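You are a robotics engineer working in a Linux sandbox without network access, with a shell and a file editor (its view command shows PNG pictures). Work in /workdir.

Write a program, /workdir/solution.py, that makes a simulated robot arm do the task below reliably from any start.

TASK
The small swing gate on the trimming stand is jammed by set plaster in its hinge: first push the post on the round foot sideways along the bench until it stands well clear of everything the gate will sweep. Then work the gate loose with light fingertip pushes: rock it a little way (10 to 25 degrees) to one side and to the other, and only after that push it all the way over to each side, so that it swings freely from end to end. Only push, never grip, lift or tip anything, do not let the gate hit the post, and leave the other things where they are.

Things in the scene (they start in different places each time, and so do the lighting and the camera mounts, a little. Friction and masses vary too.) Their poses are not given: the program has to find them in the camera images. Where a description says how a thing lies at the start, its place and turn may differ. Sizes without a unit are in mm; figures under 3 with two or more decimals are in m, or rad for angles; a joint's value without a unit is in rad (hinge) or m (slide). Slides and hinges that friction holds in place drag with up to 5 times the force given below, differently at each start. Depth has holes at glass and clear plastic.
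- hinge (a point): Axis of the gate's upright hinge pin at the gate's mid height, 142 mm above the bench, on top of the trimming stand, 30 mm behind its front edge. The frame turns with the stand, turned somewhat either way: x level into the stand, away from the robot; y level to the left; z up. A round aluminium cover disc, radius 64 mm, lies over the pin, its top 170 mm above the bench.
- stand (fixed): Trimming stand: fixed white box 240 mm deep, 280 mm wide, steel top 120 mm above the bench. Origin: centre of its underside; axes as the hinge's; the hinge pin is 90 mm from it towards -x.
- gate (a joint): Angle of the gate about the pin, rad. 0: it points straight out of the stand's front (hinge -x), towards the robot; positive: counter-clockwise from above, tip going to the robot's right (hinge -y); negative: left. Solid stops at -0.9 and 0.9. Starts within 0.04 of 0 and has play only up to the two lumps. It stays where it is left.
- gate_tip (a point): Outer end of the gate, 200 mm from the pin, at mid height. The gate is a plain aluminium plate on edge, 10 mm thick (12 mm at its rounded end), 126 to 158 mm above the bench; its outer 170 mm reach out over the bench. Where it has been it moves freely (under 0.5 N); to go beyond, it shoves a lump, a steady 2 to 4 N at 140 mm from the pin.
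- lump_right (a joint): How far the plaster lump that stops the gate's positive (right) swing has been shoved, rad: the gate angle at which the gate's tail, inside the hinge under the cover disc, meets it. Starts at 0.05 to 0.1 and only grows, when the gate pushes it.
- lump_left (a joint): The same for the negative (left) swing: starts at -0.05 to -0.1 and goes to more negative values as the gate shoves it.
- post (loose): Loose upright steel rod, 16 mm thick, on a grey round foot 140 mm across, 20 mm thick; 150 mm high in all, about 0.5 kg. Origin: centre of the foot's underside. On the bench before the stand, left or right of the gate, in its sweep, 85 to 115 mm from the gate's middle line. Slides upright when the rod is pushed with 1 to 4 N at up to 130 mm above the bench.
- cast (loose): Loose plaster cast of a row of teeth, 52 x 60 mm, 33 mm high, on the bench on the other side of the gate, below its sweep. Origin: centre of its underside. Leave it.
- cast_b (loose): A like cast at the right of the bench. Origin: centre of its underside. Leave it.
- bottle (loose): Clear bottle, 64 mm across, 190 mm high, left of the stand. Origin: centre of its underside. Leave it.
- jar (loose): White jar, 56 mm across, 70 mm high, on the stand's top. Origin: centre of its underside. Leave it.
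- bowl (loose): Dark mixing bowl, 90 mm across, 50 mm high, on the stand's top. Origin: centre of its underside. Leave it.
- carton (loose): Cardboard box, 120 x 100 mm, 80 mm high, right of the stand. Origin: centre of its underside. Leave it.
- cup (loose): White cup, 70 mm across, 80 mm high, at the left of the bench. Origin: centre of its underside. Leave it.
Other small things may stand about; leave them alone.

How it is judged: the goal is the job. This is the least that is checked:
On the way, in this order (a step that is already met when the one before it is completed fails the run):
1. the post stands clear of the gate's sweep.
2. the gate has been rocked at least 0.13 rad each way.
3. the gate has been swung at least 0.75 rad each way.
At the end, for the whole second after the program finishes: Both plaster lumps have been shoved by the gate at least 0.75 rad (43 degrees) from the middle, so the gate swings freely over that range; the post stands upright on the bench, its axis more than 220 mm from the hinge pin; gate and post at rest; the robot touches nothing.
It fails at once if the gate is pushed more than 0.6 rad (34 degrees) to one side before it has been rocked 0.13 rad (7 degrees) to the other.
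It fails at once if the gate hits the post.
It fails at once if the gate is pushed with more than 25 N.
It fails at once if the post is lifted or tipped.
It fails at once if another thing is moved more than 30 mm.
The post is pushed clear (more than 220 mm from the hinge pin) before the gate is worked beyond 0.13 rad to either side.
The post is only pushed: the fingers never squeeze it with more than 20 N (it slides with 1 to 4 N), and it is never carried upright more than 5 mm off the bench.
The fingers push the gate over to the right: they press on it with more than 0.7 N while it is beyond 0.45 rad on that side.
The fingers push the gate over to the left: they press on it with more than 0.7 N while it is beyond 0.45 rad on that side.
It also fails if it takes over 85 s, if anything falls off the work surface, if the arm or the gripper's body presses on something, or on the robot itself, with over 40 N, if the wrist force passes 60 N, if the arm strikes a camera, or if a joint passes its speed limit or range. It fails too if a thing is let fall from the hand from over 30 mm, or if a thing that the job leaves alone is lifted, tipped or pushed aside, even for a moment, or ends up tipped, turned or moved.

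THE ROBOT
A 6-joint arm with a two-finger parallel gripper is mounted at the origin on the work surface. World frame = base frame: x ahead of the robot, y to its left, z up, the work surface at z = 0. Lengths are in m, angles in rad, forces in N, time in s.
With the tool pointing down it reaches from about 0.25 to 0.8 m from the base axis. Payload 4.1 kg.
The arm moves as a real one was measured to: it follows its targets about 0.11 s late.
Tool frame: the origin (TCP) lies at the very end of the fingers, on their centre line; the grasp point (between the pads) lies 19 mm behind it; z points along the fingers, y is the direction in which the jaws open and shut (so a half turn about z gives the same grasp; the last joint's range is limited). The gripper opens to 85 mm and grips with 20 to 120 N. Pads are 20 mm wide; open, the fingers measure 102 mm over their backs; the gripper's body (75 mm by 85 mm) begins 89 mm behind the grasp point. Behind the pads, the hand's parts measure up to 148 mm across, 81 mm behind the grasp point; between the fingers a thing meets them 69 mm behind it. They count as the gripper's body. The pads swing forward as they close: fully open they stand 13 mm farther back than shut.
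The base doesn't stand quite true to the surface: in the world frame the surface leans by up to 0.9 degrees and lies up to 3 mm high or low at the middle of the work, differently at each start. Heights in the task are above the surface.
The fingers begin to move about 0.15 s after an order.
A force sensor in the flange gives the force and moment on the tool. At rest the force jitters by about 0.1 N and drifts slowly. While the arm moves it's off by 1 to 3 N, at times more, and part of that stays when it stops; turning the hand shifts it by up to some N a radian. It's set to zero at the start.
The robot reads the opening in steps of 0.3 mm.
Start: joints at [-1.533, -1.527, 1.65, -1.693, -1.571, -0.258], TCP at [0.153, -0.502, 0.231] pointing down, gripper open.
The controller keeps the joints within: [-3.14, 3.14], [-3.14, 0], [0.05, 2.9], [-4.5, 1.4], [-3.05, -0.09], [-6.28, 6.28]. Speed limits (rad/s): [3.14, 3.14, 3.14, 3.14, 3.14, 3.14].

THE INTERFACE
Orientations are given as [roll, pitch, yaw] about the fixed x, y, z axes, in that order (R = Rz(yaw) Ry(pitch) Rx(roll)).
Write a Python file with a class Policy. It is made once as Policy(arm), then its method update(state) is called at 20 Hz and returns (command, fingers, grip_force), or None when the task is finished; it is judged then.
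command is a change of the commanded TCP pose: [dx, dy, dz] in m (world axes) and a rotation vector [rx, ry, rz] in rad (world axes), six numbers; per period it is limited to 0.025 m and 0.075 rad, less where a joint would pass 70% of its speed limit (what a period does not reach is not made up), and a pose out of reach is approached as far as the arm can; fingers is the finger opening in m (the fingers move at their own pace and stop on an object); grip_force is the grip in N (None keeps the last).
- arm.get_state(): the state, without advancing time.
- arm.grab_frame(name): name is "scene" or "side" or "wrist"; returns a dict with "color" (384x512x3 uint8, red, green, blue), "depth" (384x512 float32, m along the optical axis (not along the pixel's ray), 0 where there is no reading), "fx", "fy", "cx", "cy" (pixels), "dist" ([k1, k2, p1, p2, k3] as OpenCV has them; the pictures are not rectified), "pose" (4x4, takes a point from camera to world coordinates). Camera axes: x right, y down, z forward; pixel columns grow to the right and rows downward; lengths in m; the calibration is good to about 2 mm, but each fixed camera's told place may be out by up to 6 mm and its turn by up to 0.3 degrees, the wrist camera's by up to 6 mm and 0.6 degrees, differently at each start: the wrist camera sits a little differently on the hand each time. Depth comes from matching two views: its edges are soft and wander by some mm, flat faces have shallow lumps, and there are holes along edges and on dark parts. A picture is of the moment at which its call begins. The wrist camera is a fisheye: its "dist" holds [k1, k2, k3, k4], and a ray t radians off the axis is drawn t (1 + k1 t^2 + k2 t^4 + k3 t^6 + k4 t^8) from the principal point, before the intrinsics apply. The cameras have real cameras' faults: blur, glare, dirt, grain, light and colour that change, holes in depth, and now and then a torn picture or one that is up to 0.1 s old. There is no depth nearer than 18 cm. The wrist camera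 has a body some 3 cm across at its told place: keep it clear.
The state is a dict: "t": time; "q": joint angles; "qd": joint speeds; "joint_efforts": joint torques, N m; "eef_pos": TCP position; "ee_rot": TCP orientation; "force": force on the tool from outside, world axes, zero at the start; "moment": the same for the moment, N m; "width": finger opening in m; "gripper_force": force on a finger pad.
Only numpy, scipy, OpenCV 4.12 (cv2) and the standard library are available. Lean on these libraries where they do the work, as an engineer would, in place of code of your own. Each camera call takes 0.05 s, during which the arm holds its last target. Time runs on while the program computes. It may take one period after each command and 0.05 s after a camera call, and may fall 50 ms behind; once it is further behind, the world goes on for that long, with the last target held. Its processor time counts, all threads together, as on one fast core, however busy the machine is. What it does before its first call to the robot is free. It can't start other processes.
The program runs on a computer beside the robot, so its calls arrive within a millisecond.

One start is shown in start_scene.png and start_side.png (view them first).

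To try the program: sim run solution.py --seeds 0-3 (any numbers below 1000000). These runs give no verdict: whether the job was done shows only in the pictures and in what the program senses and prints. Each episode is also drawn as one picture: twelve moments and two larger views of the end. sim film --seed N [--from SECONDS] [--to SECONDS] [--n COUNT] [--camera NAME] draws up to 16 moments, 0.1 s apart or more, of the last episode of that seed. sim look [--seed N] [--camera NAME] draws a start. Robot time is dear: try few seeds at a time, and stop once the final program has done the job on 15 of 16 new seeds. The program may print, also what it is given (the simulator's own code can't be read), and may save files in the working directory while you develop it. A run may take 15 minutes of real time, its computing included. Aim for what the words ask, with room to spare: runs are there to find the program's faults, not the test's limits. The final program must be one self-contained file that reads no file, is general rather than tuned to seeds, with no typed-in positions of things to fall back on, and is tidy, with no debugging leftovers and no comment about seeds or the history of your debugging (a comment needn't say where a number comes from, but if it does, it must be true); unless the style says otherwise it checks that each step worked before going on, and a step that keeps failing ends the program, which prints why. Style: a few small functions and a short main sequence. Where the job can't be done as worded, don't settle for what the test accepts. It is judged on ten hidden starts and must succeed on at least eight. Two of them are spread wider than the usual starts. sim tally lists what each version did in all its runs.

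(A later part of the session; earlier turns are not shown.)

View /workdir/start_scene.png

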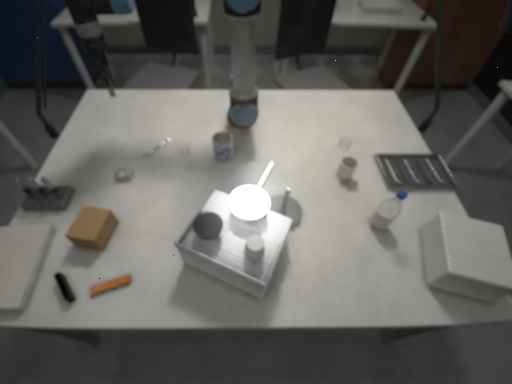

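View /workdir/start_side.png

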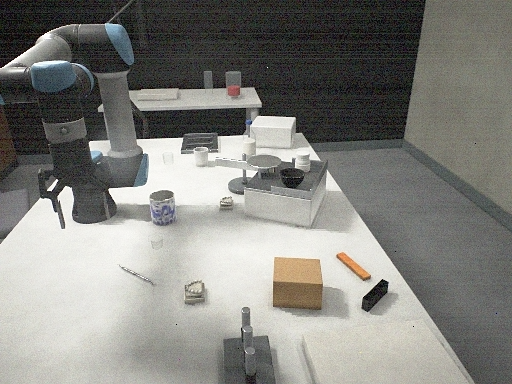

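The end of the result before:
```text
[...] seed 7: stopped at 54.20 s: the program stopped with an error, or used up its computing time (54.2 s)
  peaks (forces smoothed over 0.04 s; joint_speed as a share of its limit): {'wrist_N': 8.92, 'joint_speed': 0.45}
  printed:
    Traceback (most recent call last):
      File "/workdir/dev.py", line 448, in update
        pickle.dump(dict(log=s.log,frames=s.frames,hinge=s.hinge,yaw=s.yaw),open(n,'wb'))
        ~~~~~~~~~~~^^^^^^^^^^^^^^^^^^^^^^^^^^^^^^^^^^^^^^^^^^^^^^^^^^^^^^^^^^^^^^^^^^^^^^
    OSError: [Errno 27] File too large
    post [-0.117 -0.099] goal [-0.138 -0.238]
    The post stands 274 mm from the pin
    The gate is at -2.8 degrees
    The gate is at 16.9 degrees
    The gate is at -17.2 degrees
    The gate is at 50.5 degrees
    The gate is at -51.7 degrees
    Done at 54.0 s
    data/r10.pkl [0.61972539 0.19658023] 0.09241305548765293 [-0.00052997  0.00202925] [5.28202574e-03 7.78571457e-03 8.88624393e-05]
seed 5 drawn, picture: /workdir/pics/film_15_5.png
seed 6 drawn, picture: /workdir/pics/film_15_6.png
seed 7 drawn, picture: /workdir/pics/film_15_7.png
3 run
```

```bash
cd /workdir; rm data/r9.pkl data/r1[012].pkl; sim film --seed 0 --from 12 --to 19.5 --n 12 --camera side; sim film --seed 5 --from 12 --to 52 --n 16 --camera wrist
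```

```text
picture: /workdir/pics/part_0_0.png
picture: /workdir/pics/part_1_5.png
```

View /workdir/pics/part_0_0.png

View /workdir/pics/part_1_5.png

```bash
cd /workdir; cat solution.py
```

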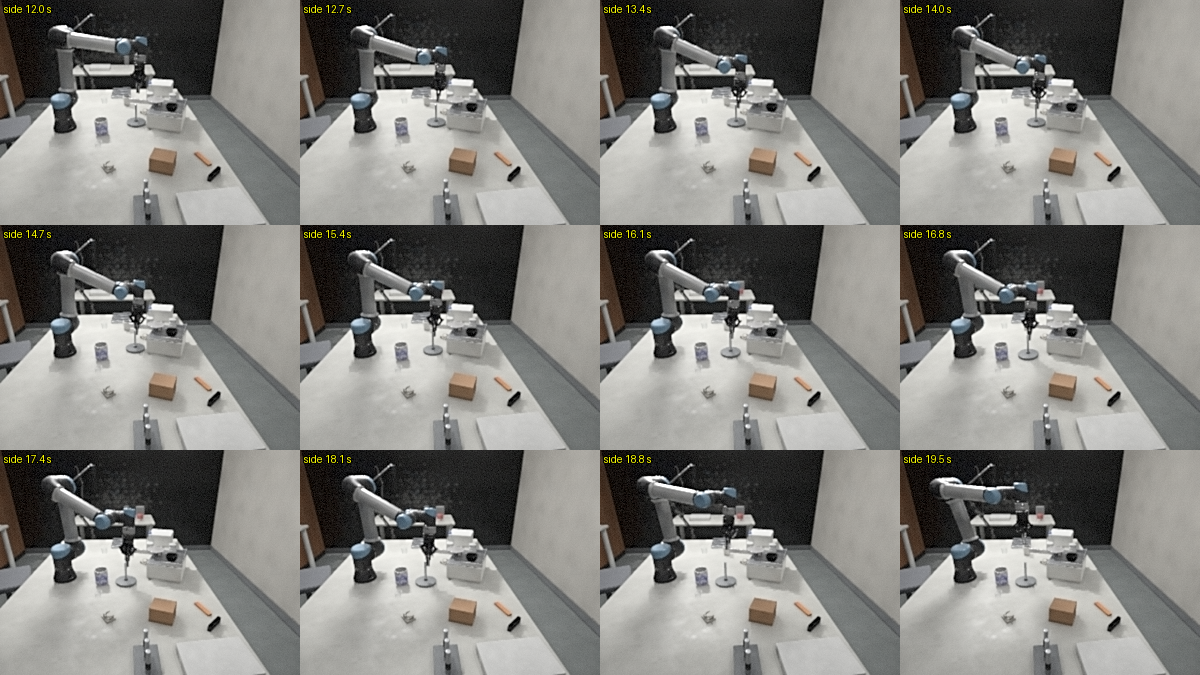

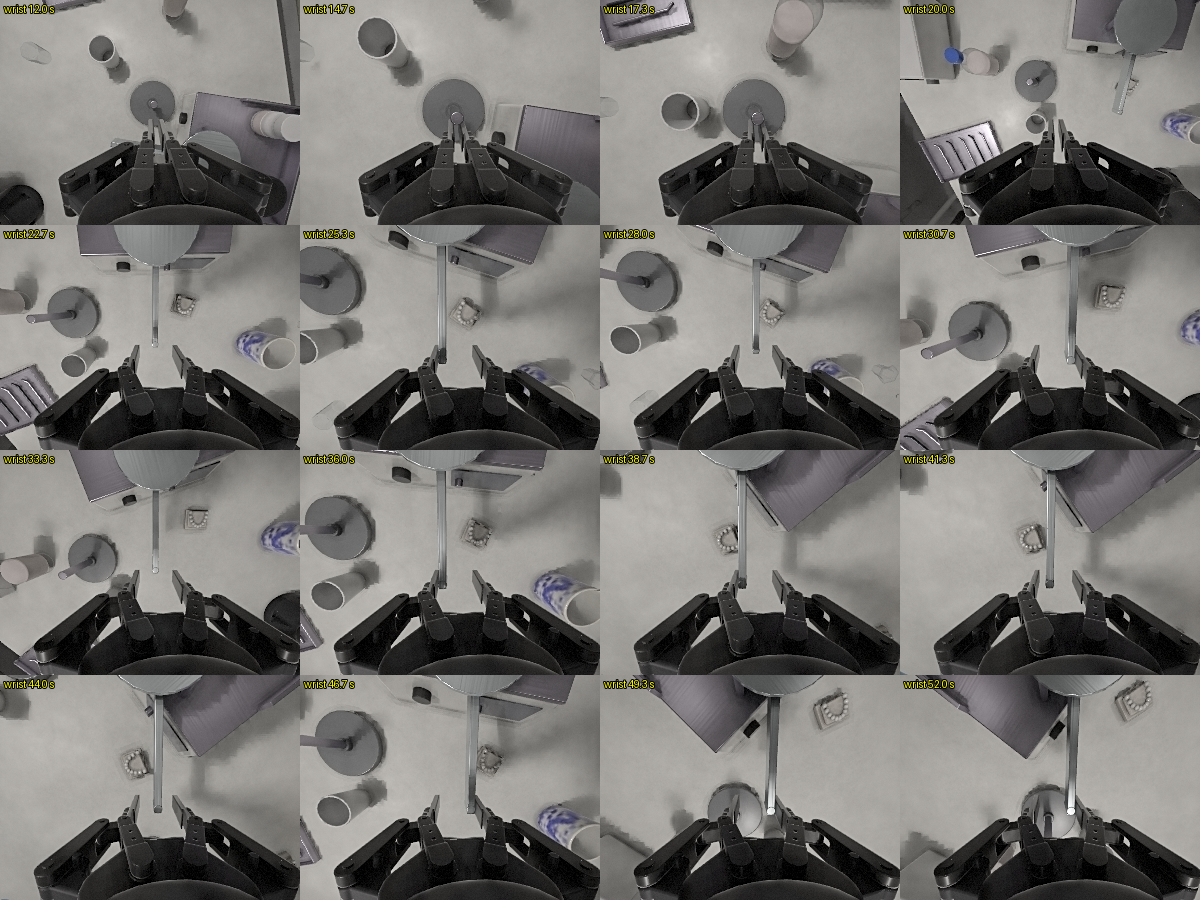

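```text
"""Push the post out of the gate's sweep, then rock the gate loose and swing it to both stops.

Things are found in depth pictures, held as clouds of (world x, world y, height above the bench).
A hand pose is (x, y, height above the bench, yaw, lean): the fingers point down, the wrist camera
is on the side that yaw points to, and lean tips the fingertips towards that side.
"""
from functools import lru_cache

import cv2
import numpy as np
from scipy import ndimage
from scipy.spatial.transform import Rotation

PERIOD = 0.05
TRIES = 3

# The things (m, rad).
DISC_RADIUS, DISC_TOP = 0.064, 0.170
STAND_TOP, STAND_HALF_WIDTH = 0.120, 0.140
GATE_TOP, GATE_END_THICKNESS, GATE_STOP = 0.158, 0.012, 0.9
FOOT_RADIUS, FOOT_TOP, ROD_TOP = 0.070, 0.020, 0.150

# Looking.
FRAMES = 5  # for each look: the holes that glare makes differ from frame to frame
SURVEY_HEIGHT = 0.28
CAMERA_AHEAD = 0.073

# Pushing the post: the rod rides in the notch between the nearly shut fingertips.
NOTCH_WIDTH, NOTCH_TO_ROD, NOTCH_LEAN = 0.008, 0.017, 0.17
POST_PUSH_HEIGHT, POST_HOVER_HEIGHT, POST_RUN_UP = 0.105, 0.220, 0.013
POST_GOALS = (0.275, 0.265, 0.255, 0.245)  # distances from the pin, best first
POST_CLEAR = 0.235

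# Pushing the gate: the open fingers stand astride it, and only one of them touches at a time.
ASTRIDE_WIDTH = 0.050
GATE_PUSH_RADIUS, GATE_PUSH_HEIGHT, GATE_HOVER_HEIGHT = 0.191, 0.128, 0.200
ROCK, LEAST_ROCK = np.radians([18, 12])
CREEP_FROM, CREEP_TO, CREEP_SPEED = GATE_STOP - 0.035, GATE_STOP + 0.07, 0.003
STOP_FORCE = 0.4  # the rise in the pad force reading that tells the stop


class Failure(Exception):
    """A step could not be done; the message says why."""


def unit(angle):
    return np.array([np.cos(angle), np.sin(angle)])


def turned(xy, angle):
    """Points turned counter-clockwise about the origin."""
    return xy @ np.array([unit(angle), unit(angle + np.pi / 2)])


# ---------------------------------------------------------------- seeing

@lru_cache
def pixel_rays(shape, fx, fy, cx, cy, dist):
    """Every pixel's ray, scaled to a depth of one."""
    pixels = np.indices(shape, float)[::-1].reshape(2, -1).T.reshape(-1, 1, 2).copy()
    matrix = np.array([[fx, 0, cx], [0, fy, cy], [0, 0, 1]])
    undistort = cv2.fisheye.undistortPoints if len(dist) == 4 else cv2.undistortPoints
    return np.c_[undistort(pixels, matrix, np.array(dist))[:, 0], np.ones(len(pixels))]


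def make_cloud(frames):
    """The cloud seen in frames taken from one place, and the bench's plane z = plane . (x, y, 1)."""
    frame = frames[-1]
    depths = np.sort([f["depth"] for f in frames], axis=0)  # holes first
    middle = len(frames) - 1 - np.count_nonzero(depths, axis=0) // 2
    depth = np.take_along_axis(depths, middle[None], axis=0)[0]  # the median of the readings there are
    rays = pixel_rays(depth.shape, *(frame[k] for k in ("fx", "fy", "cx", "cy")), tuple(frame["dist"]))
    points = (rays * depth.reshape(-1, 1))[depth.ravel() > 0]
    points = points @ frame["pose"][:3, :3].T + frame["pose"][:3, 3]
    points = points[np.hypot(points[:, 0], points[:, 1]) < 1.0]
    terms = np.c_[points[:, :2], np.ones(len(points))]
    plane = np.zeros(3)
    for band in (0.020, 0.008, 0.004):
        bench = np.flatnonzero(abs(points[:, 2] - terms @ plane) < band)[::10]
        plane = np.linalg.lstsq(terms[bench], points[bench, 2], rcond=None)[0]
    points[:, 2] -= terms @ plane
    return points, plane


def at_height(cloud, height, band):
    return cloud[abs(cloud[:, 2] - height) < band, :2]


def within(xy, centre, radius):
    return xy[np.linalg.norm(xy - centre, axis=1) < radius]


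def plan_view(xy, centre, reach, cell):
    """How many points each cell of a square about centre holds, and where the cells lie."""
    edges = np.arange(-reach, reach + cell / 2, cell)
    counts = np.histogram2d(*(xy - centre).T, bins=(edges, edges))[0]
    middles = edges[:-1] + cell / 2
    return counts, centre + np.stack(np.meshgrid(middles, middles, indexing="ij"), axis=-1)


def find_disc(xy, radius, near, reach, cell=0.004):
    """Centre of the filled circle of this radius among the points, or None."""
    counts, places = plan_view(xy, near, reach + radius, cell)
    half = int(radius / cell) + 6
    distance = np.hypot(*np.mgrid[-half:half + 1, -half:half + 1]) * cell
    inside = distance < radius
    kernel = (inside * 1.0 - (~inside & (distance < half * cell))) / inside.sum()
    match = cv2.filter2D(np.minimum(counts, 1), -1, kernel, borderType=cv2.BORDER_CONSTANT)
    if match.max() < 0.45:
        return None
    face = within(xy, places.reshape(-1, 2)[match.argmax()], radius + 1.5 * cell)
    outline = cv2.moments(cv2.convexHull(face.astype(np.float32) * 1000))
    return np.array([outline["m10"], outline["m01"]]) / outline["m00"] / 1000


def find_gate(cloud, hinge, yaw, band=0.006):
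    """The gate's angle in a stand turned by yaw, or None."""
    xy = at_height(cloud, GATE_TOP - 0.002, band) - hinge
    radius = np.linalg.norm(xy, axis=1)
    xy = turned(-xy[(radius > 0.085) & (radius < 0.195)], -yaw)
    bearings = np.arctan2(xy[:, 1], xy[:, 0])
    trials = np.arange(-1.1, 1.1, 0.01)
    # The rod's top is as high as the gate's, so a trial scores by the length it finds covered.
    on_line = abs(bearings - trials[:, None]) < 0.05
    rings = (np.linalg.norm(xy, axis=1) / 0.005).astype(int)
    lengths = np.array([len(np.unique(rings[hits])) for hits in on_line])
    if lengths.max() < 9:
        return None
    angle = np.median(trials[lengths >= 0.9 * lengths.max()])
    return np.median(bearings[abs(bearings - angle) < 0.08])


def find_stand_yaw(cloud, hinge, yaw):
    """Refine the stand's yaw from its front edge on either side of the cover disc."""
    top = at_height(cloud, STAND_TOP, 0.003) - hinge
    for _ in range(3):
        x, y = turned(top, -yaw).T
        strips = [x[(abs(y - middle) < 0.025) & (abs(x + 0.025) < 0.025)] for middle in (-0.1, 0.1)]
        if min(map(len, strips)) < 100:
            return None
        yaw += (np.percentile(strips[0], 5) - np.percentile(strips[1], 5)) / 0.2
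    return yaw


def find_post(cloud, near):
    """Where the rod stands, or None unless its top is seen upright over its foot."""
    foot = find_disc(at_height(cloud, FOOT_TOP, 0.005), FOOT_RADIUS, near, 0.2)
    if foot is None:
        return None
    top = within(at_height(cloud, ROD_TOP, 0.007), foot, 0.016)
    return top.mean(axis=0) if len(top) >= 20 else None


def find_obstacles(clouds, post):
    """Places about the post where something stands or no bench was seen, as behind glass."""
    cloud = np.vstack(clouds)
    bench, places = plan_view(at_height(cloud, 0, 0.004), post, 0.32, 0.004)
    raised, _ = plan_view(at_height(cloud, 0.020, 0.015), post, 0.32, 0.004)
    solid = (raised >= 3) & (raised > bench / 2)  # stray readings along depth edges are sparse
    unseen = ndimage.binary_opening(bench == 0, np.ones((3, 3)))
    return places[solid | unseen]


def plan_post_push(post, obstacles):
    """In the hinge's frame: a goal for the post, sideways of it and far out, with room for its foot."""
    side = np.sign(post[1])
    is_stand = (obstacles[:, 0] > -0.06) & (abs(obstacles[:, 1]) < STAND_HALF_WIDTH + 0.015)
    offsets = obstacles[~is_stand] - post
    offsets = offsets[(np.linalg.norm(offsets, axis=1) > FOOT_RADIUS + 0.012) & (side * offsets[:, 1] > 0)]
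    plans = []
    for slant in np.arange(0, 1.01, 0.05):  # away from the stand's front
        way = unit(side * (np.pi / 2 + slant))
        for radius in POST_GOALS:
            length = np.sqrt((post @ way) ** 2 + radius ** 2 - post @ post) - post @ way
            nearest = np.clip(offsets @ way, 0, length)[:, None] * way
            gaps = np.linalg.norm(offsets - nearest, axis=1)[offsets @ way > 0.02] - FOOT_RADIUS
            room = gaps.min(initial=0.025)
            if room > 0.003:
                plans.append((room - 0.04 * (slant - 0.15) ** 2 + 0.3 * radius, post + length * way))
    if not plans:
        raise Failure("there is no free way to push the post along")
    return max(plans, key=lambda plan: plan[0])[1]


# ---------------------------------------------------------------- moving

def camera_over(place, yaw):
    return np.r_[place - CAMERA_AHEAD * unit(yaw), SURVEY_HEIGHT, yaw, 0]


def raised_to(pose, height):
    return np.r_[pose[:2], height, pose[3:]]


def orientation(pose):
    return Rotation.from_euler("xyz", [np.pi, -pose[4], pose[3]])


def tool_frame(state):
    return np.array(state["eef_pos"]), Rotation.from_euler("xyz", state["ee_rot"])


def capped(vector, most):
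    return vector * most / max(np.linalg.norm(vector), most)


def ease(seconds):
    """Shares of a move, one for each period, starting and ending gently."""
    steps = int(seconds / PERIOD) + 1
    speed = np.minimum(np.minimum(np.arange(1, steps + 7), np.arange(steps + 6, 0, -1)), 7)
    return np.cumsum(speed) / speed.sum()


class Policy:
    """The steps are generators that yield one command for each period."""

    def __init__(self, arm):
        self.arm = arm
        self.state = arm.get_state()
        self.position, self.rotation = tool_frame(self.state)  # as commanded
        self.pose = np.r_[self.position, self.state["ee_rot"][2], 0]
        self.width = NOTCH_WIDTH
        self.plane = np.zeros(3)
        self.camera_error = np.zeros(2)  # level, in the hand's frame
        self.hinge = self.yaw = None  # of the stand
        self.views = []  # clouds from the survey
        self.steps = self.run()

    def update(self, state):
        self.state = state
        try:
            return next(self.steps, None)
        except Failure as why:
            print(f"Stopped at {state['t']:.1f} s: {why}")
            return None

    def run(self):
        yield from self.survey()
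        yield from self.clear_post()
        angle = yield from self.look_at_gate(0.0)
        for side in (1, -1):
            angle = yield from self.rock_gate(angle, side)
        for side in (1, -1):
            angle = yield from self.swing_gate(angle, side)
        print(f"Done at {self.state['t']:.1f} s")

    def command(self, pose):
        position = np.r_[pose[:2], pose[2] + self.plane @ np.r_[pose[:2], 1]]
        shift = capped(position - self.position, 0.024)
        turn = capped((orientation(pose) * self.rotation.inv()).as_rotvec(), 0.072)
        self.pose = pose
        self.position, self.rotation = self.position + shift, Rotation.from_rotvec(turn) * self.rotation
        return np.r_[shift, turn], self.width, 20.0

    def hold(self, pose, seconds):
        for _ in range(round(seconds / PERIOD)):
            yield self.command(pose)

    def follow(self, poses, max_force):
        """Go through the poses. If the force changes by max_force, back off and return False."""
        start, passed = np.array(self.state["force"]), [self.pose]
        for pose in poses:
            if np.linalg.norm(self.state["force"] - start) > max_force:
                yield from self.hold(passed[-6:][0], 0.3)
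                return False
            passed.append(pose)
            yield self.command(pose)
        return True

    def move(self, pose, speed=0.3, max_force=20.0):
        """Go straight to the pose; False if something was in the way."""
        change = pose - self.pose
        seconds = max(np.linalg.norm(change[:3]) / speed, np.linalg.norm(change[3:]) / 1.3)
        return (yield from self.follow(self.pose + ease(seconds)[:, None] * change, max_force))

    def travel(self, pose):
        if not (yield from self.move(pose)):
            raise Failure("the hand met something where the way should be free")

    def rise(self, height):
        yield from self.travel(raised_to(self.pose, height))

    def photograph(self, camera):
        yield from self.hold(self.pose, 0.35)
        self.position, self.rotation = tool_frame(self.state)  # at rest, the arm is where it is commanded
        return make_cloud([self.arm.grab_frame(camera) for _ in range(FRAMES)])

    def look_from(self, pose):
        """The wrist camera's cloud from this pose, less the error of its mount, and the bench's plane."""
        yield from self.travel(pose)
        cloud, plane = yield from self.photograph("wrist")
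        cloud[:, :2] -= turned(self.camera_error, pose[3])
        return cloud, plane

    def to_world(self, xy):
        return self.hinge + turned(np.asarray(xy), self.yaw)

    def to_hinge(self, xy):
        return turned(xy - self.hinge, -self.yaw)

    # ------------------------------------------------------------ the steps

    def locate_roughly(self):
        """Find the hinge and the way the gate points with the scene camera."""
        for _ in range(TRIES):
            cloud, _ = yield from self.photograph("scene")
            self.hinge = find_disc(at_height(cloud, DISC_TOP, 0.008), DISC_RADIUS, np.array([0.55, 0]), 0.45)
            if self.hinge is not None:
                self.yaw = find_gate(cloud, self.hinge, 0.0, band=0.018)
                if self.yaw is not None:
                    self.views.append(cloud[abs(cloud[:, 2]) < 0.004])  # too coarse for more than free bench
                    return
        raise Failure("the scene camera does not show the hinge and the gate")

    def survey(self):
        """Measure the stand from two opposite turns of the hand, in which the camera's error cancels."""
        yield from self.locate_roughly()
        yield from self.rise(SURVEY_HEIGHT)
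        yaws = self.yaw + np.array([-np.pi / 2, np.pi / 2])
        for _ in range(TRIES):
            looks = []
            for yaw in yaws:
                looks.append((yield from self.look_from(camera_over(self.to_world([-0.09, 0]), yaw))))
            clouds, planes = zip(*looks)
            centres = [find_disc(at_height(c, DISC_TOP, 0.005), DISC_RADIUS, self.hinge, 0.05) for c in clouds]
            if all(centre is not None for centre in centres):
                hinge = np.mean(centres, axis=0)
                for cloud, centre in zip(clouds, centres):
                    cloud[:, :2] += hinge - centre
                yaw = find_stand_yaw(np.vstack(clouds), hinge, self.yaw)
                if yaw is not None:
                    self.hinge, self.yaw = hinge, yaw
                    self.views += clouds
                    self.plane = np.mean(planes, axis=0)
                    self.camera_error = turned(centres[0] - hinge, -yaws[0])
                    return
            yaws = yaws[::-1]
        raise Failure("the wrist camera does not show the stand")

    def look_at_post(self, near):
        """Where the post stands and what is about it, in the hinge's frame."""
        for shift in ([0, 0], [-0.02, 0.02], [0, -0.02]):
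            cloud, _ = yield from self.look_from(camera_over(self.to_world(near + shift), self.yaw))
            post = find_post(cloud, self.to_world(near))
            if post is not None:
                return self.to_hinge(post), self.to_hinge(find_obstacles(self.views + [cloud], post))
        raise Failure("the post is not seen standing upright")

    def push_post(self, post, goal):
        way = (goal - post) / np.linalg.norm(goal - post)
        yaw = self.yaw + np.arctan2(way[1], way[0])

        def behind(rod, gap):
            return np.r_[self.to_world(rod - (NOTCH_TO_ROD + gap) * way), POST_PUSH_HEIGHT, yaw, NOTCH_LEAN]

        start = behind(post, POST_RUN_UP)
        yield from self.travel(raised_to(start, POST_HOVER_HEIGHT))
        if (yield from self.move(start, 0.1, max_force=7.0)):
            if (yield from self.move(behind(post, -0.003), 0.025, max_force=12.0)):
                yield from self.move(behind(goal, 0), 0.05, max_force=12.0)
            yield from self.move(self.pose - np.r_[0.015 * unit(yaw), 0, 0, 0], 0.08)
        yield from self.rise(POST_HOVER_HEIGHT)

    def clear_post(self):
        post, obstacles = yield from self.look_at_post(np.array([-0.125, 0]))
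        for _ in range(TRIES):
            goal = plan_post_push(post, obstacles)
            yield from self.push_post(post, goal)
            post, obstacles = yield from self.look_at_post((post + goal) / 2)
            print(f"The post stands {1000 * np.linalg.norm(post):.0f} mm from the pin")
            if np.linalg.norm(post) > POST_CLEAR:
                return
        raise Failure("the post does not go clear of the gate's sweep")

    def astride(self, angle, side=0, height=GATE_PUSH_HEIGHT):
        """The pose astride the gate at this angle: midway, or with the pad that pushes it to side on it."""
        yaw = self.yaw + angle
        offset = -side * (ASTRIDE_WIDTH - GATE_END_THICKNESS) / 2
        return np.r_[self.hinge + turned(np.array([-GATE_PUSH_RADIUS, offset]), yaw), height, yaw, 0]

    def look_at_gate(self, expected):
        self.width = ASTRIDE_WIDTH
        for attempt in range(TRIES):
            cloud, _ = yield from self.look_from(self.astride(expected, 0, GATE_HOVER_HEIGHT + 0.04 * attempt))
            angle = find_gate(cloud, self.hinge, self.yaw)
            if angle is not None:
                print(f"The gate is at {np.degrees(angle):.1f} degrees")
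                return angle
        raise Failure("the wrist camera does not show the gate")

    def hand_angle(self):
        return self.pose[3] - self.yaw

    def creep_to_stop(self, side):
        """Push on slowly until the pad's force rises above the plaster's steady drag."""
        forces = []
        for angle in np.arange(CREEP_FROM, CREEP_TO, CREEP_SPEED * PERIOD / GATE_PUSH_RADIUS):
            forces.append(self.state["gripper_force"])
            if forces[-1] > np.median(forces) + STOP_FORCE:
                return
            yield self.command(self.astride(side * angle, side))

    def push_gate(self, angle, goal, to_stop=False):
        """Push the gate from angle to goal, draw back, and return the angle at which it is then seen."""
        side = np.sign(goal - angle)
        yield from self.travel(self.astride(angle, 0, GATE_HOVER_HEIGHT))
        if (yield from self.move(self.astride(angle), 0.12, max_force=7.0)):
            yield from self.move(self.astride(angle, side), 0.06)
            angles = angle + (goal - angle) * ease(abs(goal - angle) * GATE_PUSH_RADIUS / 0.07)
            arrived = yield from self.follow([self.astride(a, side) for a in angles], max_force=24.0)
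            if arrived and to_stop:
                yield from self.creep_to_stop(side)
            yield from self.move(self.astride(self.hand_angle()), 0.1, max_force=np.inf)
        return (yield from self.look_at_gate(self.hand_angle()))

    def rock_gate(self, angle, side):
        for _ in range(TRIES):
            angle = yield from self.push_gate(angle, side * ROCK)
            if side * angle > LEAST_ROCK:
                return angle
        raise Failure("the gate does not rock")

    def swing_gate(self, angle, side):
        for _ in range(TRIES):
            angle = yield from self.push_gate(angle, side * CREEP_FROM, to_stop=True)
            if side * angle > CREEP_FROM:
                return angle
        raise Failure("the gate does not go all the way over")
```

```bash
cd /workdir; python3 - <<'E'
s=open('solution.py').read()
def rep(a,b):
    global s
    assert s.count(a)==1,a
    s=s.replace(a,b)
rep("""SURVEY_HEIGHT = 0.28
CAMERA_AHEAD = 0.073
""","""SURVEY_HEIGHT = 0.28
CAMERA_AHEAD = 0.073  # of the fingers' centre line
SEARCH_CENTRE, SEARCH_REACH = np.array([0.55, 0]), 0.45  # the square of bench searched for the stand
STAND_VIEW, SWEEP_VIEW = np.array([-0.09, 0]), np.array([-0.125, 0])  # camera places in the hinge's frame
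""")
rep("np.array([0.55, 0]), 0.45)","SEARCH_CENTRE, SEARCH_REACH)")
rep("self.to_world([-0.09, 0])","self.to_world(STAND_VIEW)")
rep("self.look_at_post(np.array([-0.125, 0]))","self.look_at_post(SWEEP_VIEW)")
rep("turned(np.asarray(xy), self.yaw)","turned(xy, self.yaw)")
rep("  # distances from the pin, best first","  # distances from the pin")
open('solution.py','w').write(s)
E
sim run solution.py --seeds 100-103; sim run solution.py --seeds 104-107
```

```text
seed 100: ran (54.95 s)
  peaks (forces smoothed over 0.04 s; joint_speed as a share of its limit): {'wrist_N': 7.89, 'joint_speed': 0.46}
  printed:
    The post stands 272 mm from the pin
    The gate is at -0.2 degrees
    The gate is at 16.7 degrees
    The gate is at -17.4 degrees
    The gate is at 50.9 degrees
    The gate is at -51.5 degrees
    Done at 53.4 s
seed 101: ran (54.75 s)
  peaks (forces smoothed over 0.04 s; joint_speed as a share of its limit): {'wrist_N': 8.89, 'joint_speed': 0.45}
  printed:
    The post stands 273 mm from the pin
    The gate is at 1.7 degrees
    The gate is at 17.1 degrees
    The gate is at -16.9 degrees
    The gate is at 51.0 degrees
    The gate is at -51.4 degrees
    Done at 53.2 s
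seed 102: ran (54.5 s)
  peaks (forces smoothed over 0.04 s; joint_speed as a share of its limit): {'wrist_N': 8.05, 'joint_speed': 0.46}
  printed:
    The post stands 274 mm from the pin
    The gate is at -1.6 degrees
    The gate is at 16.8 degrees
    The gate is at -17.8 degrees
    The gate is at 50.4 degrees
    The gate is at -51.6 degrees
    Done at 53.0 s
seed 103: ran (54.9 s)
  peaks (forces smoothed over 0.04 s; joint_speed as a share of its limit): {'wrist_N': 9.7, 'joint_speed': 0.42}
  printed:
    The post stands 273 mm from the pin
    The gate is at 0.6 degrees
    The gate is at 16.8 degrees
    The gate is at -17.4 degrees
    The gate is at 51.0 degrees
    The gate is at -51.3 degrees
    Done at 53.4 s
seed 100 drawn, picture: /workdir/pics/film_19_100.png
seed 101 drawn, picture: /workdir/pics/film_19_101.png
seed 102 drawn, picture: /workdir/pics/film_19_102.png
seed 103 drawn, picture: /workdir/pics/film_19_103.png
4 run
seed 104: ran (54.75 s)
  peaks (forces smoothed over 0.04 s; joint_speed as a share of its limit): {'wrist_N': 7.19, 'joint_speed': 0.45}
  printed:
    The post stands 272 mm from the pin
    The gate is at 1.4 degrees
    The gate is at 16.9 degrees
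    The gate is at -17.7 degrees
    The gate is at 50.7 degrees
    The gate is at -51.6 degrees
    Done at 53.2 s
seed 105: ran (54.7 s)
  peaks (forces smoothed over 0.04 s; joint_speed as a share of its limit): {'wrist_N': 7.9, 'joint_speed': 0.45}
  printed:
    The post stands 273 mm from the pin
    The gate is at 0.4 degrees
    The gate is at 17.1 degrees
    The gate is at -17.4 degrees
    The gate is at 50.5 degrees
    The gate is at -51.7 degrees
    Done at 53.1 s
seed 106: ran (55.0 s)
  peaks (forces smoothed over 0.04 s; joint_speed as a share of its limit): {'wrist_N': 9.44, 'joint_speed': 0.44}
  printed:
    The post stands 272 mm from the pin
    The gate is at -1.4 degrees
    The gate is at 17.4 degrees
    The gate is at -17.1 degrees
    The gate is at 51.0 degrees
    The gate is at -51.3 degrees
    Done at 53.5 s
seed 107: ran (55.05 s)
  peaks (forces smoothed over 0.04 s; joint_speed as a share of its limit): {'wrist_N': 9.14, 'joint_speed': 0.44}
  printed:
    The post stands 273 mm from the pin
    The gate is at -0.3 degrees
    The gate is at 17.7 degrees
    The gate is at -16.9 degrees
    The gate is at 51.4 degrees
    The gate is at -51.4 degrees
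    Done at 53.5 s
seed 104 drawn, picture: /workdir/pics/film_23_104.png
seed 105 drawn, picture: /workdir/pics/film_23_105.png
seed 106 drawn, picture: /workdir/pics/film_23_106.png
seed 107 drawn, picture: /workdir/pics/film_23_107.png
4 run
```

```bash
cd /workdir; sim run solution.py --seeds 108-111 | grep -v drawn; sim run solution.py --seeds 112-115 | grep -v drawn
python3 - <<'E'
import cv2,glob,numpy as np
T=[]
for s in range(100,116):
    im=cv2.imread(glob.glob(f'pics/film_*_{s}.png')[0]); a=im[0:225,0:300]; b=im[450:675,900:1200]
    a,b=[cv2.resize(cv2.cvtColor(x,cv2.COLOR_BGR2GRAY)[50:190,30:270],None,fx=2,fy=2,interpolation=cv2.INTER_CUBIC).astype(float) for x in (a,b)]
    b*=np.median(a)/np.median(b); k=190/np.percentile(a,90)
    T.append(np.clip(np.dstack([b,b,a])*k,0,255).astype(np.uint8))
cv2.imwrite('m.png',np.vstack([np.hstack(T[i:i+4]) for i in range(0,16,4)]))
E
```

View /workdir/m.png

```text
seed 108: ran (54.75 s)
  peaks (forces smoothed over 0.04 s; joint_speed as a share of its limit): {'wrist_N': 9.23, 'joint_speed': 0.45}
  printed:
    The post stands 274 mm from the pin
    The gate is at 1.8 degrees
    The gate is at 16.7 degrees
    The gate is at -17.3 degrees
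    The gate is at 50.9 degrees
    The gate is at -51.2 degrees
    Done at 53.2 s
seed 109: ran (55.6 s)
  peaks (forces smoothed over 0.04 s; joint_speed as a share of its limit): {'wrist_N': 6.31, 'joint_speed': 0.46}
  printed:
    The post stands 273 mm from the pin
    The gate is at 1.9 degrees
    The gate is at 16.9 degrees
    The gate is at -17.9 degrees
    The gate is at 51.1 degrees
    The gate is at -51.6 degrees
    Done at 54.0 s
seed 110: ran (11.3 s)
  peaks (forces smoothed over 0.04 s; joint_speed as a share of its limit): {'wrist_N': 1.09, 'joint_speed': 0.44}
  printed:
    Stopped at 9.8 s: there is no free way to push the post along
seed 111: ran (54.7 s)
  peaks (forces smoothed over 0.04 s; joint_speed as a share of its limit): {'wrist_N': 7.2, 'joint_speed': 0.44}
  printed:
    The post stands 273 mm from the pin
    The gate is at -0.7 degrees
    The gate is at 17.5 degrees
    The gate is at -17.2 degrees
    The gate is at 51.1 degrees
    The gate is at -51.5 degrees
    Done at 53.1 s
4 run
seed 112: ran (56.2 s)
  peaks (forces smoothed over 0.04 s; joint_speed as a share of its limit): {'wrist_N': 9.2, 'joint_speed': 0.47}
  printed:
    The post stands 272 mm from the pin
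    The gate is at 1.2 degrees
    The gate is at 17.2 degrees
    The gate is at -17.1 degrees
    The gate is at 51.1 degrees
    The gate is at -51.6 degrees
    Done at 54.6 s
seed 113: ran (54.7 s)
  peaks (forces smoothed over 0.04 s; joint_speed as a share of its limit): {'wrist_N': 8.31, 'joint_speed': 0.44}
  printed:
    The post stands 274 mm from the pin
    The gate is at 1.8 degrees
    The gate is at 16.7 degrees
    The gate is at -17.6 degrees
    The gate is at 50.6 degrees
    The gate is at -51.5 degrees
    Done at 53.1 s
seed 114: ran (54.5 s)
  peaks (forces smoothed over 0.04 s; joint_speed as a share of its limit): {'wrist_N': 7.9, 'joint_speed': 0.44}
  printed:
    The post stands 273 mm from the pin
    The gate is at 1.2 degrees
    The gate is at 17.1 degrees
    The gate is at -17.3 degrees
    The gate is at 51.0 degrees
    The gate is at -51.3 degrees
    Done at 53.0 s
seed 115: ran (54.35 s)
  peaks (forces smoothed over 0.04 s; joint_speed as a share of its limit): {'wrist_N': 6.99, 'joint_speed': 0.45}
  printed:
    The post stands 273 mm from the pin
    The gate is at -0.6 degrees
    The gate is at 17.1 degrees
    The gate is at -17.6 degrees
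    The gate is at 51.3 degrees
    The gate is at -51.3 degrees
    Done at 52.8 s
4 run
```

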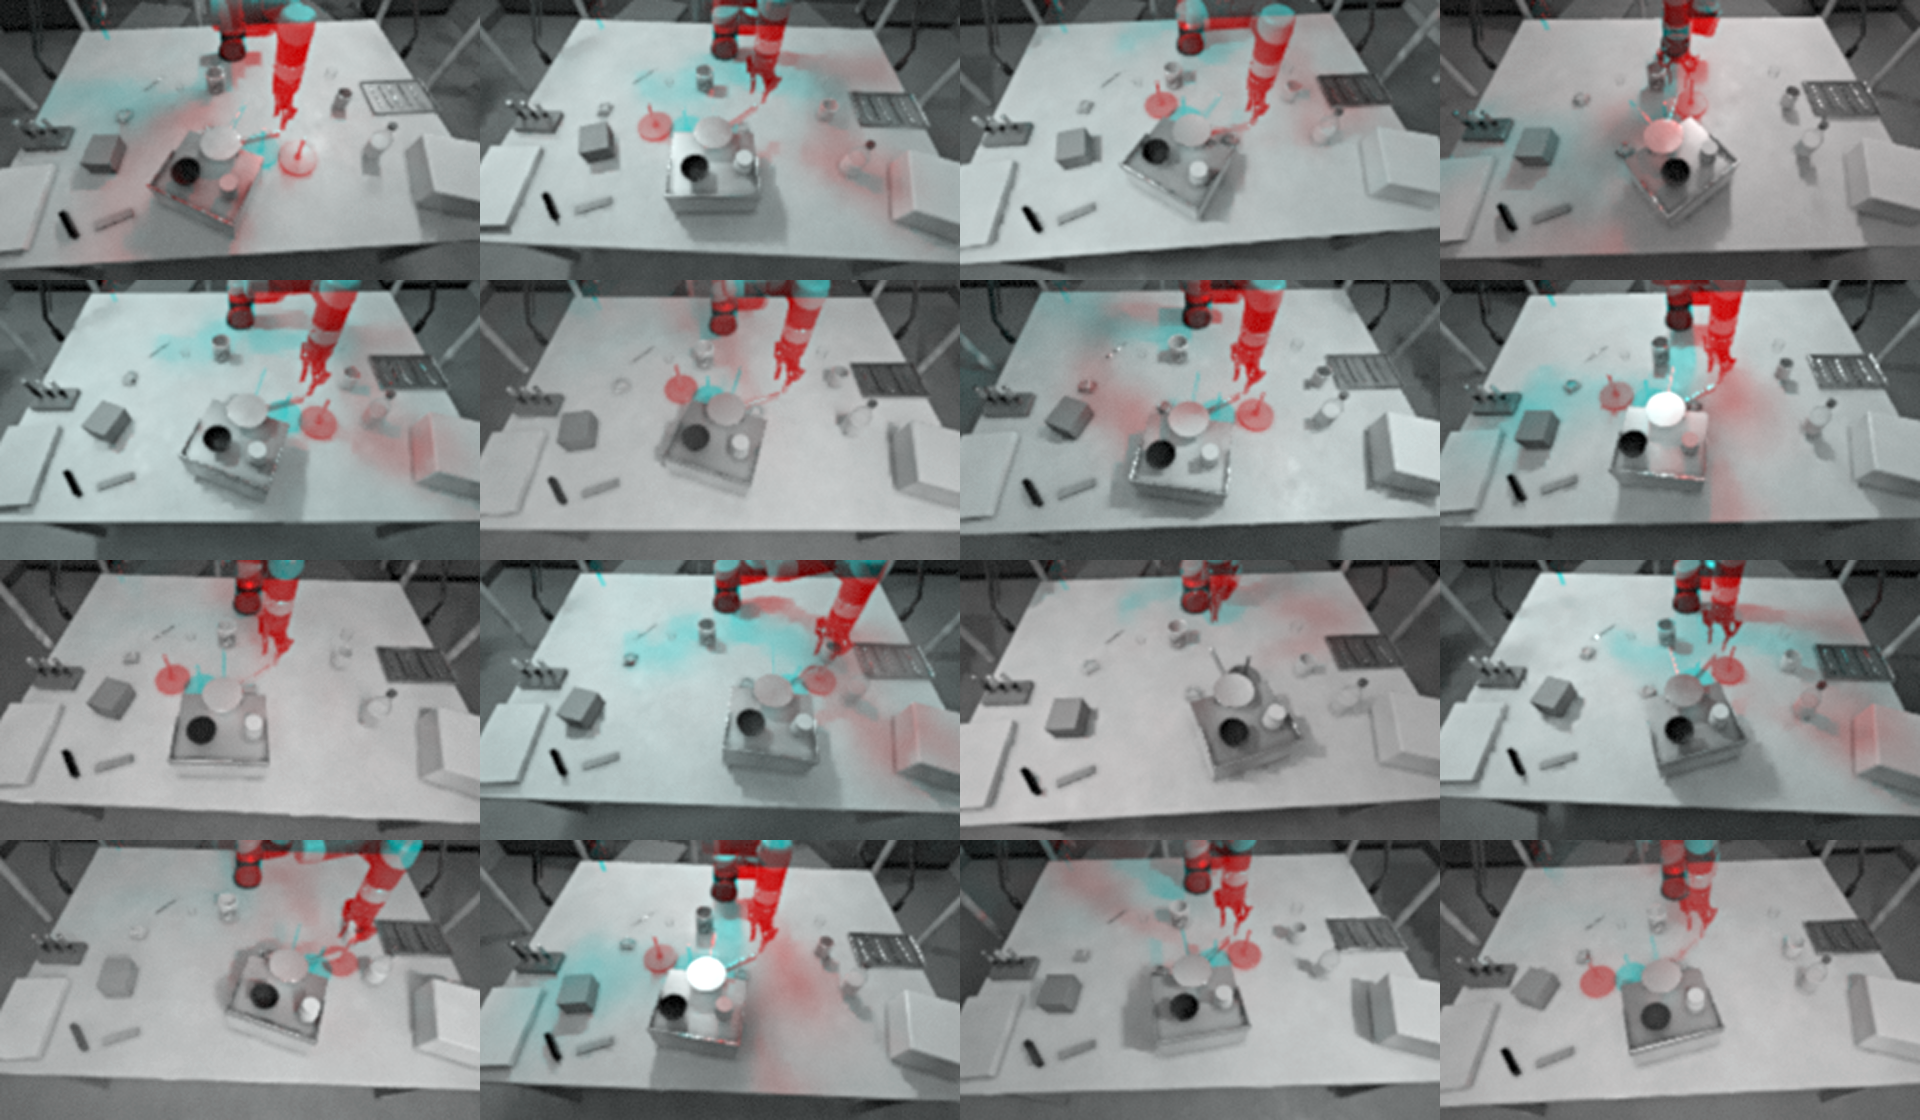

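```bash
cd /workdir; sim film --seed 112 --from 14 --to 21 --n 8 --camera wrist; sim film --seed 109 --from 14 --to 21 --n 8 --camera wrist; sim tally solution.py; python3 -c "
import cv2,glob,numpy as np
a=cv2.imread(glob.glob('pics/film_*_110.png')[0])[675:]
cv2.imwrite('m.png',np.vstack([a]+[cv2.imread(glob.glob(f'pics/part_*_{s}.png')[0]) for s in (112,109)]))"
```

View /workdir/m.png

```text
picture: /workdir/pics/part_2_112.png
picture: /workdir/pics/part_3_109.png
version 1, cap.py: 1 runs, on seeds 4; peak wrist force 0 N, highest fall 0 mm, largest shift of a thing to be left alone 0 mm
version 2, cap.py: 2 runs, on seeds 4-5; peak wrist force 1 N, highest fall 0 mm, largest shift of a thing to be left alone 0 mm
version 3, dev.py: 1 runs, on seeds 4; peak wrist force 0 N, highest fall 0 mm, largest shift of a thing to be left alone 0 mm
version 4, dev.py: 1 runs, on seeds 4; peak wrist force 8 N, highest fall 0 mm, largest shift of a thing to be left alone 0 mm
version 5, dev.py: 1 runs, on seeds 4; peak wrist force 7 N, highest fall 0 mm, largest shift of a thing to be left alone 0 mm
version 6, dev.py: 1 runs, on seeds 4; peak wrist force 14 N, highest fall 0 mm, largest shift of a thing to be left alone 0 mm
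version 7, dev.py: 4 runs, on seeds 0-3; peak wrist force 10 N, highest fall 0 mm, largest shift of a thing to be left alone 0 mm
version 8, dev.py: 4 runs, on seeds 0,5-7; peak wrist force 10 N, highest fall 0 mm, largest shift of a thing to be left alone 0 mm
version 9, solution.py as it stands: 16 runs, on seeds 100-115; peak wrist force 10 N, highest fall 0 mm, largest shift of a thing to be left alone 0 mm
```

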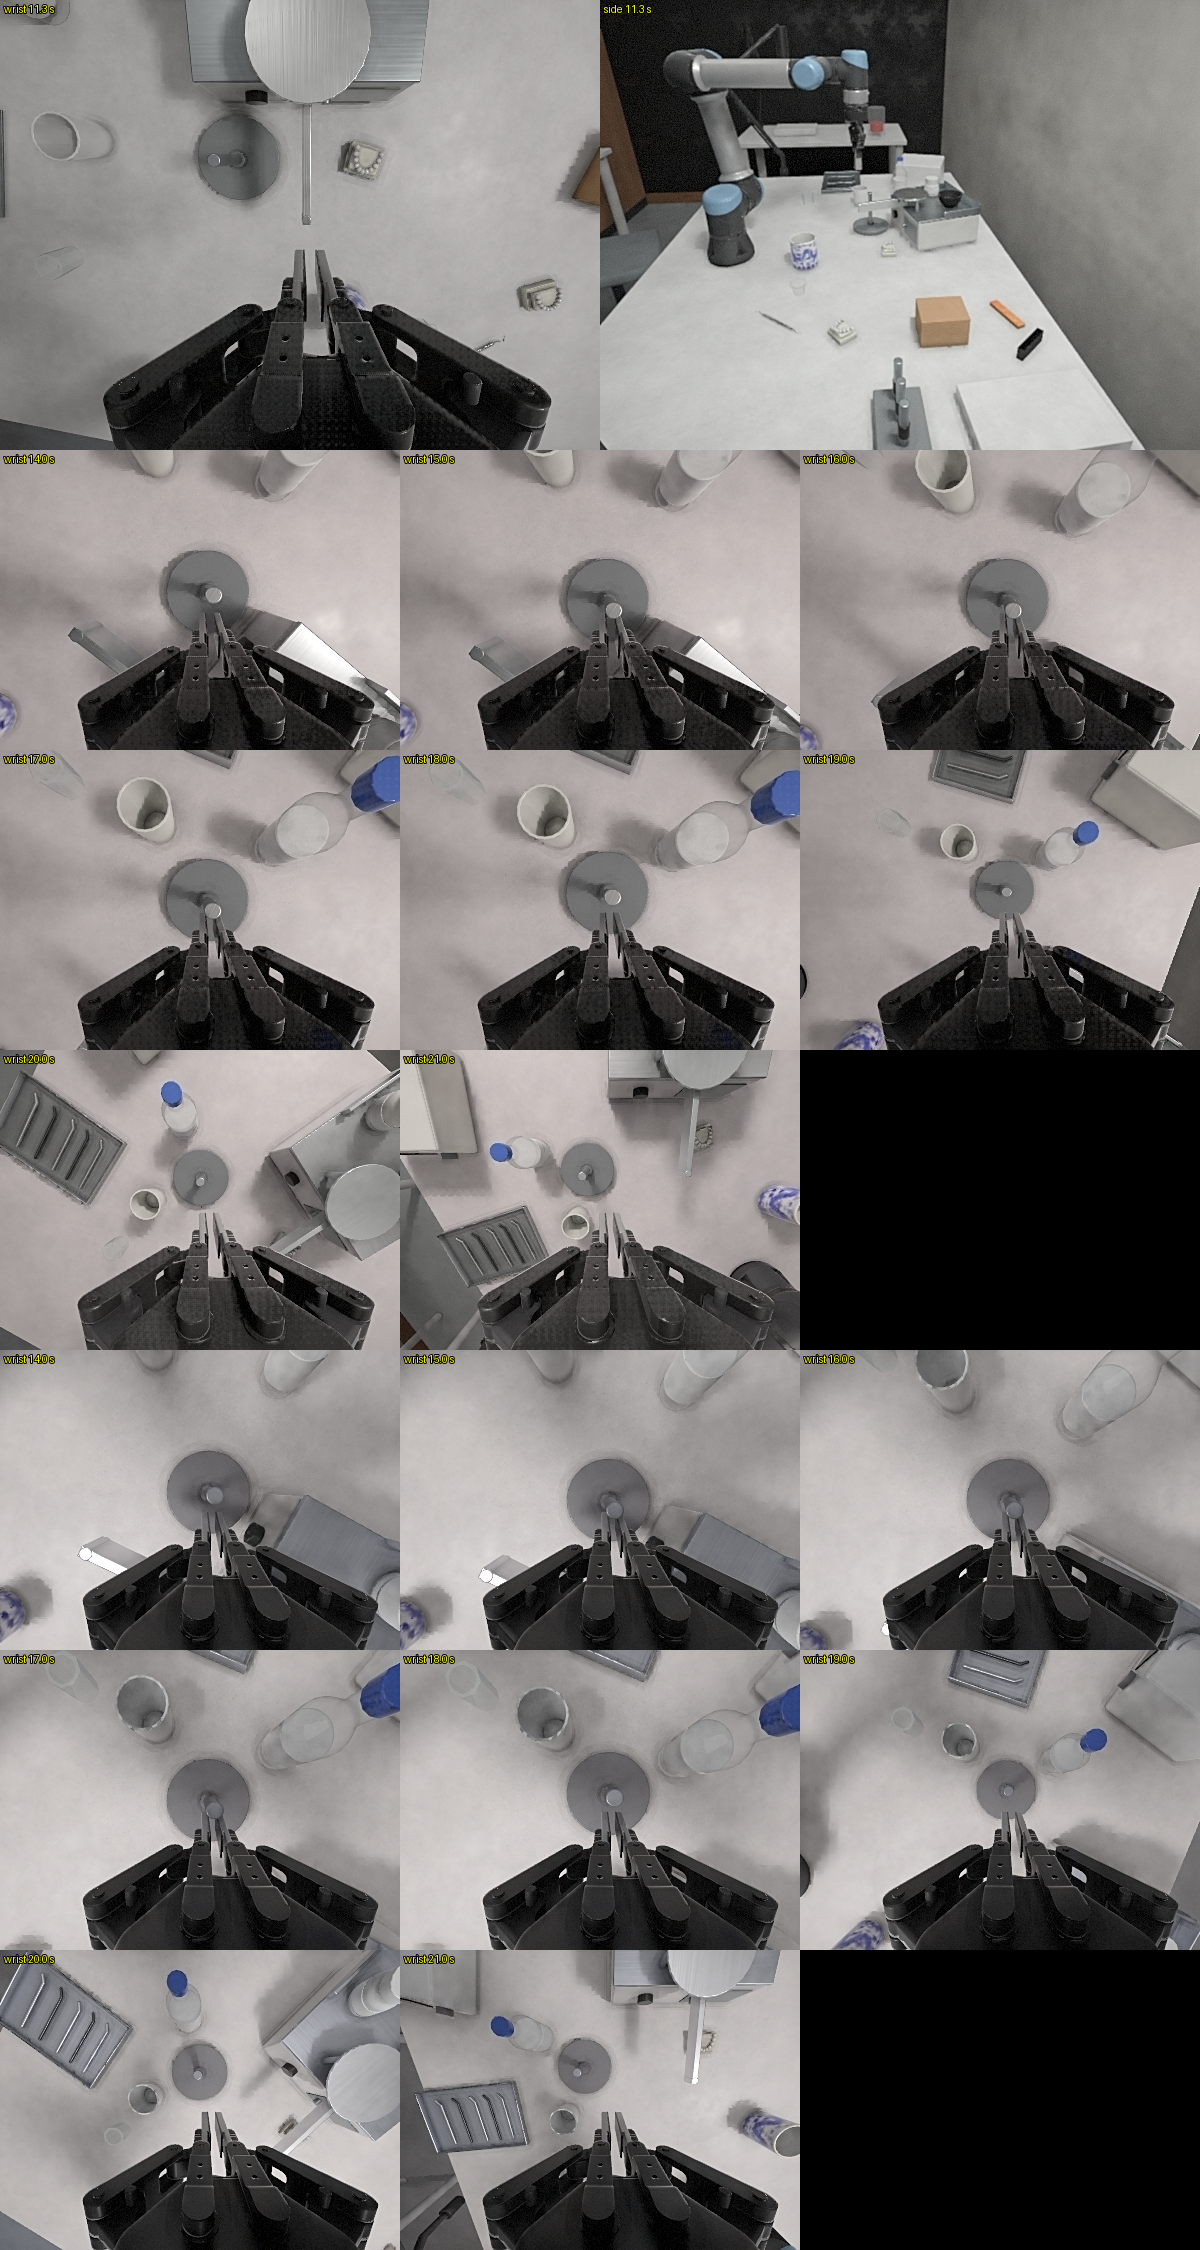

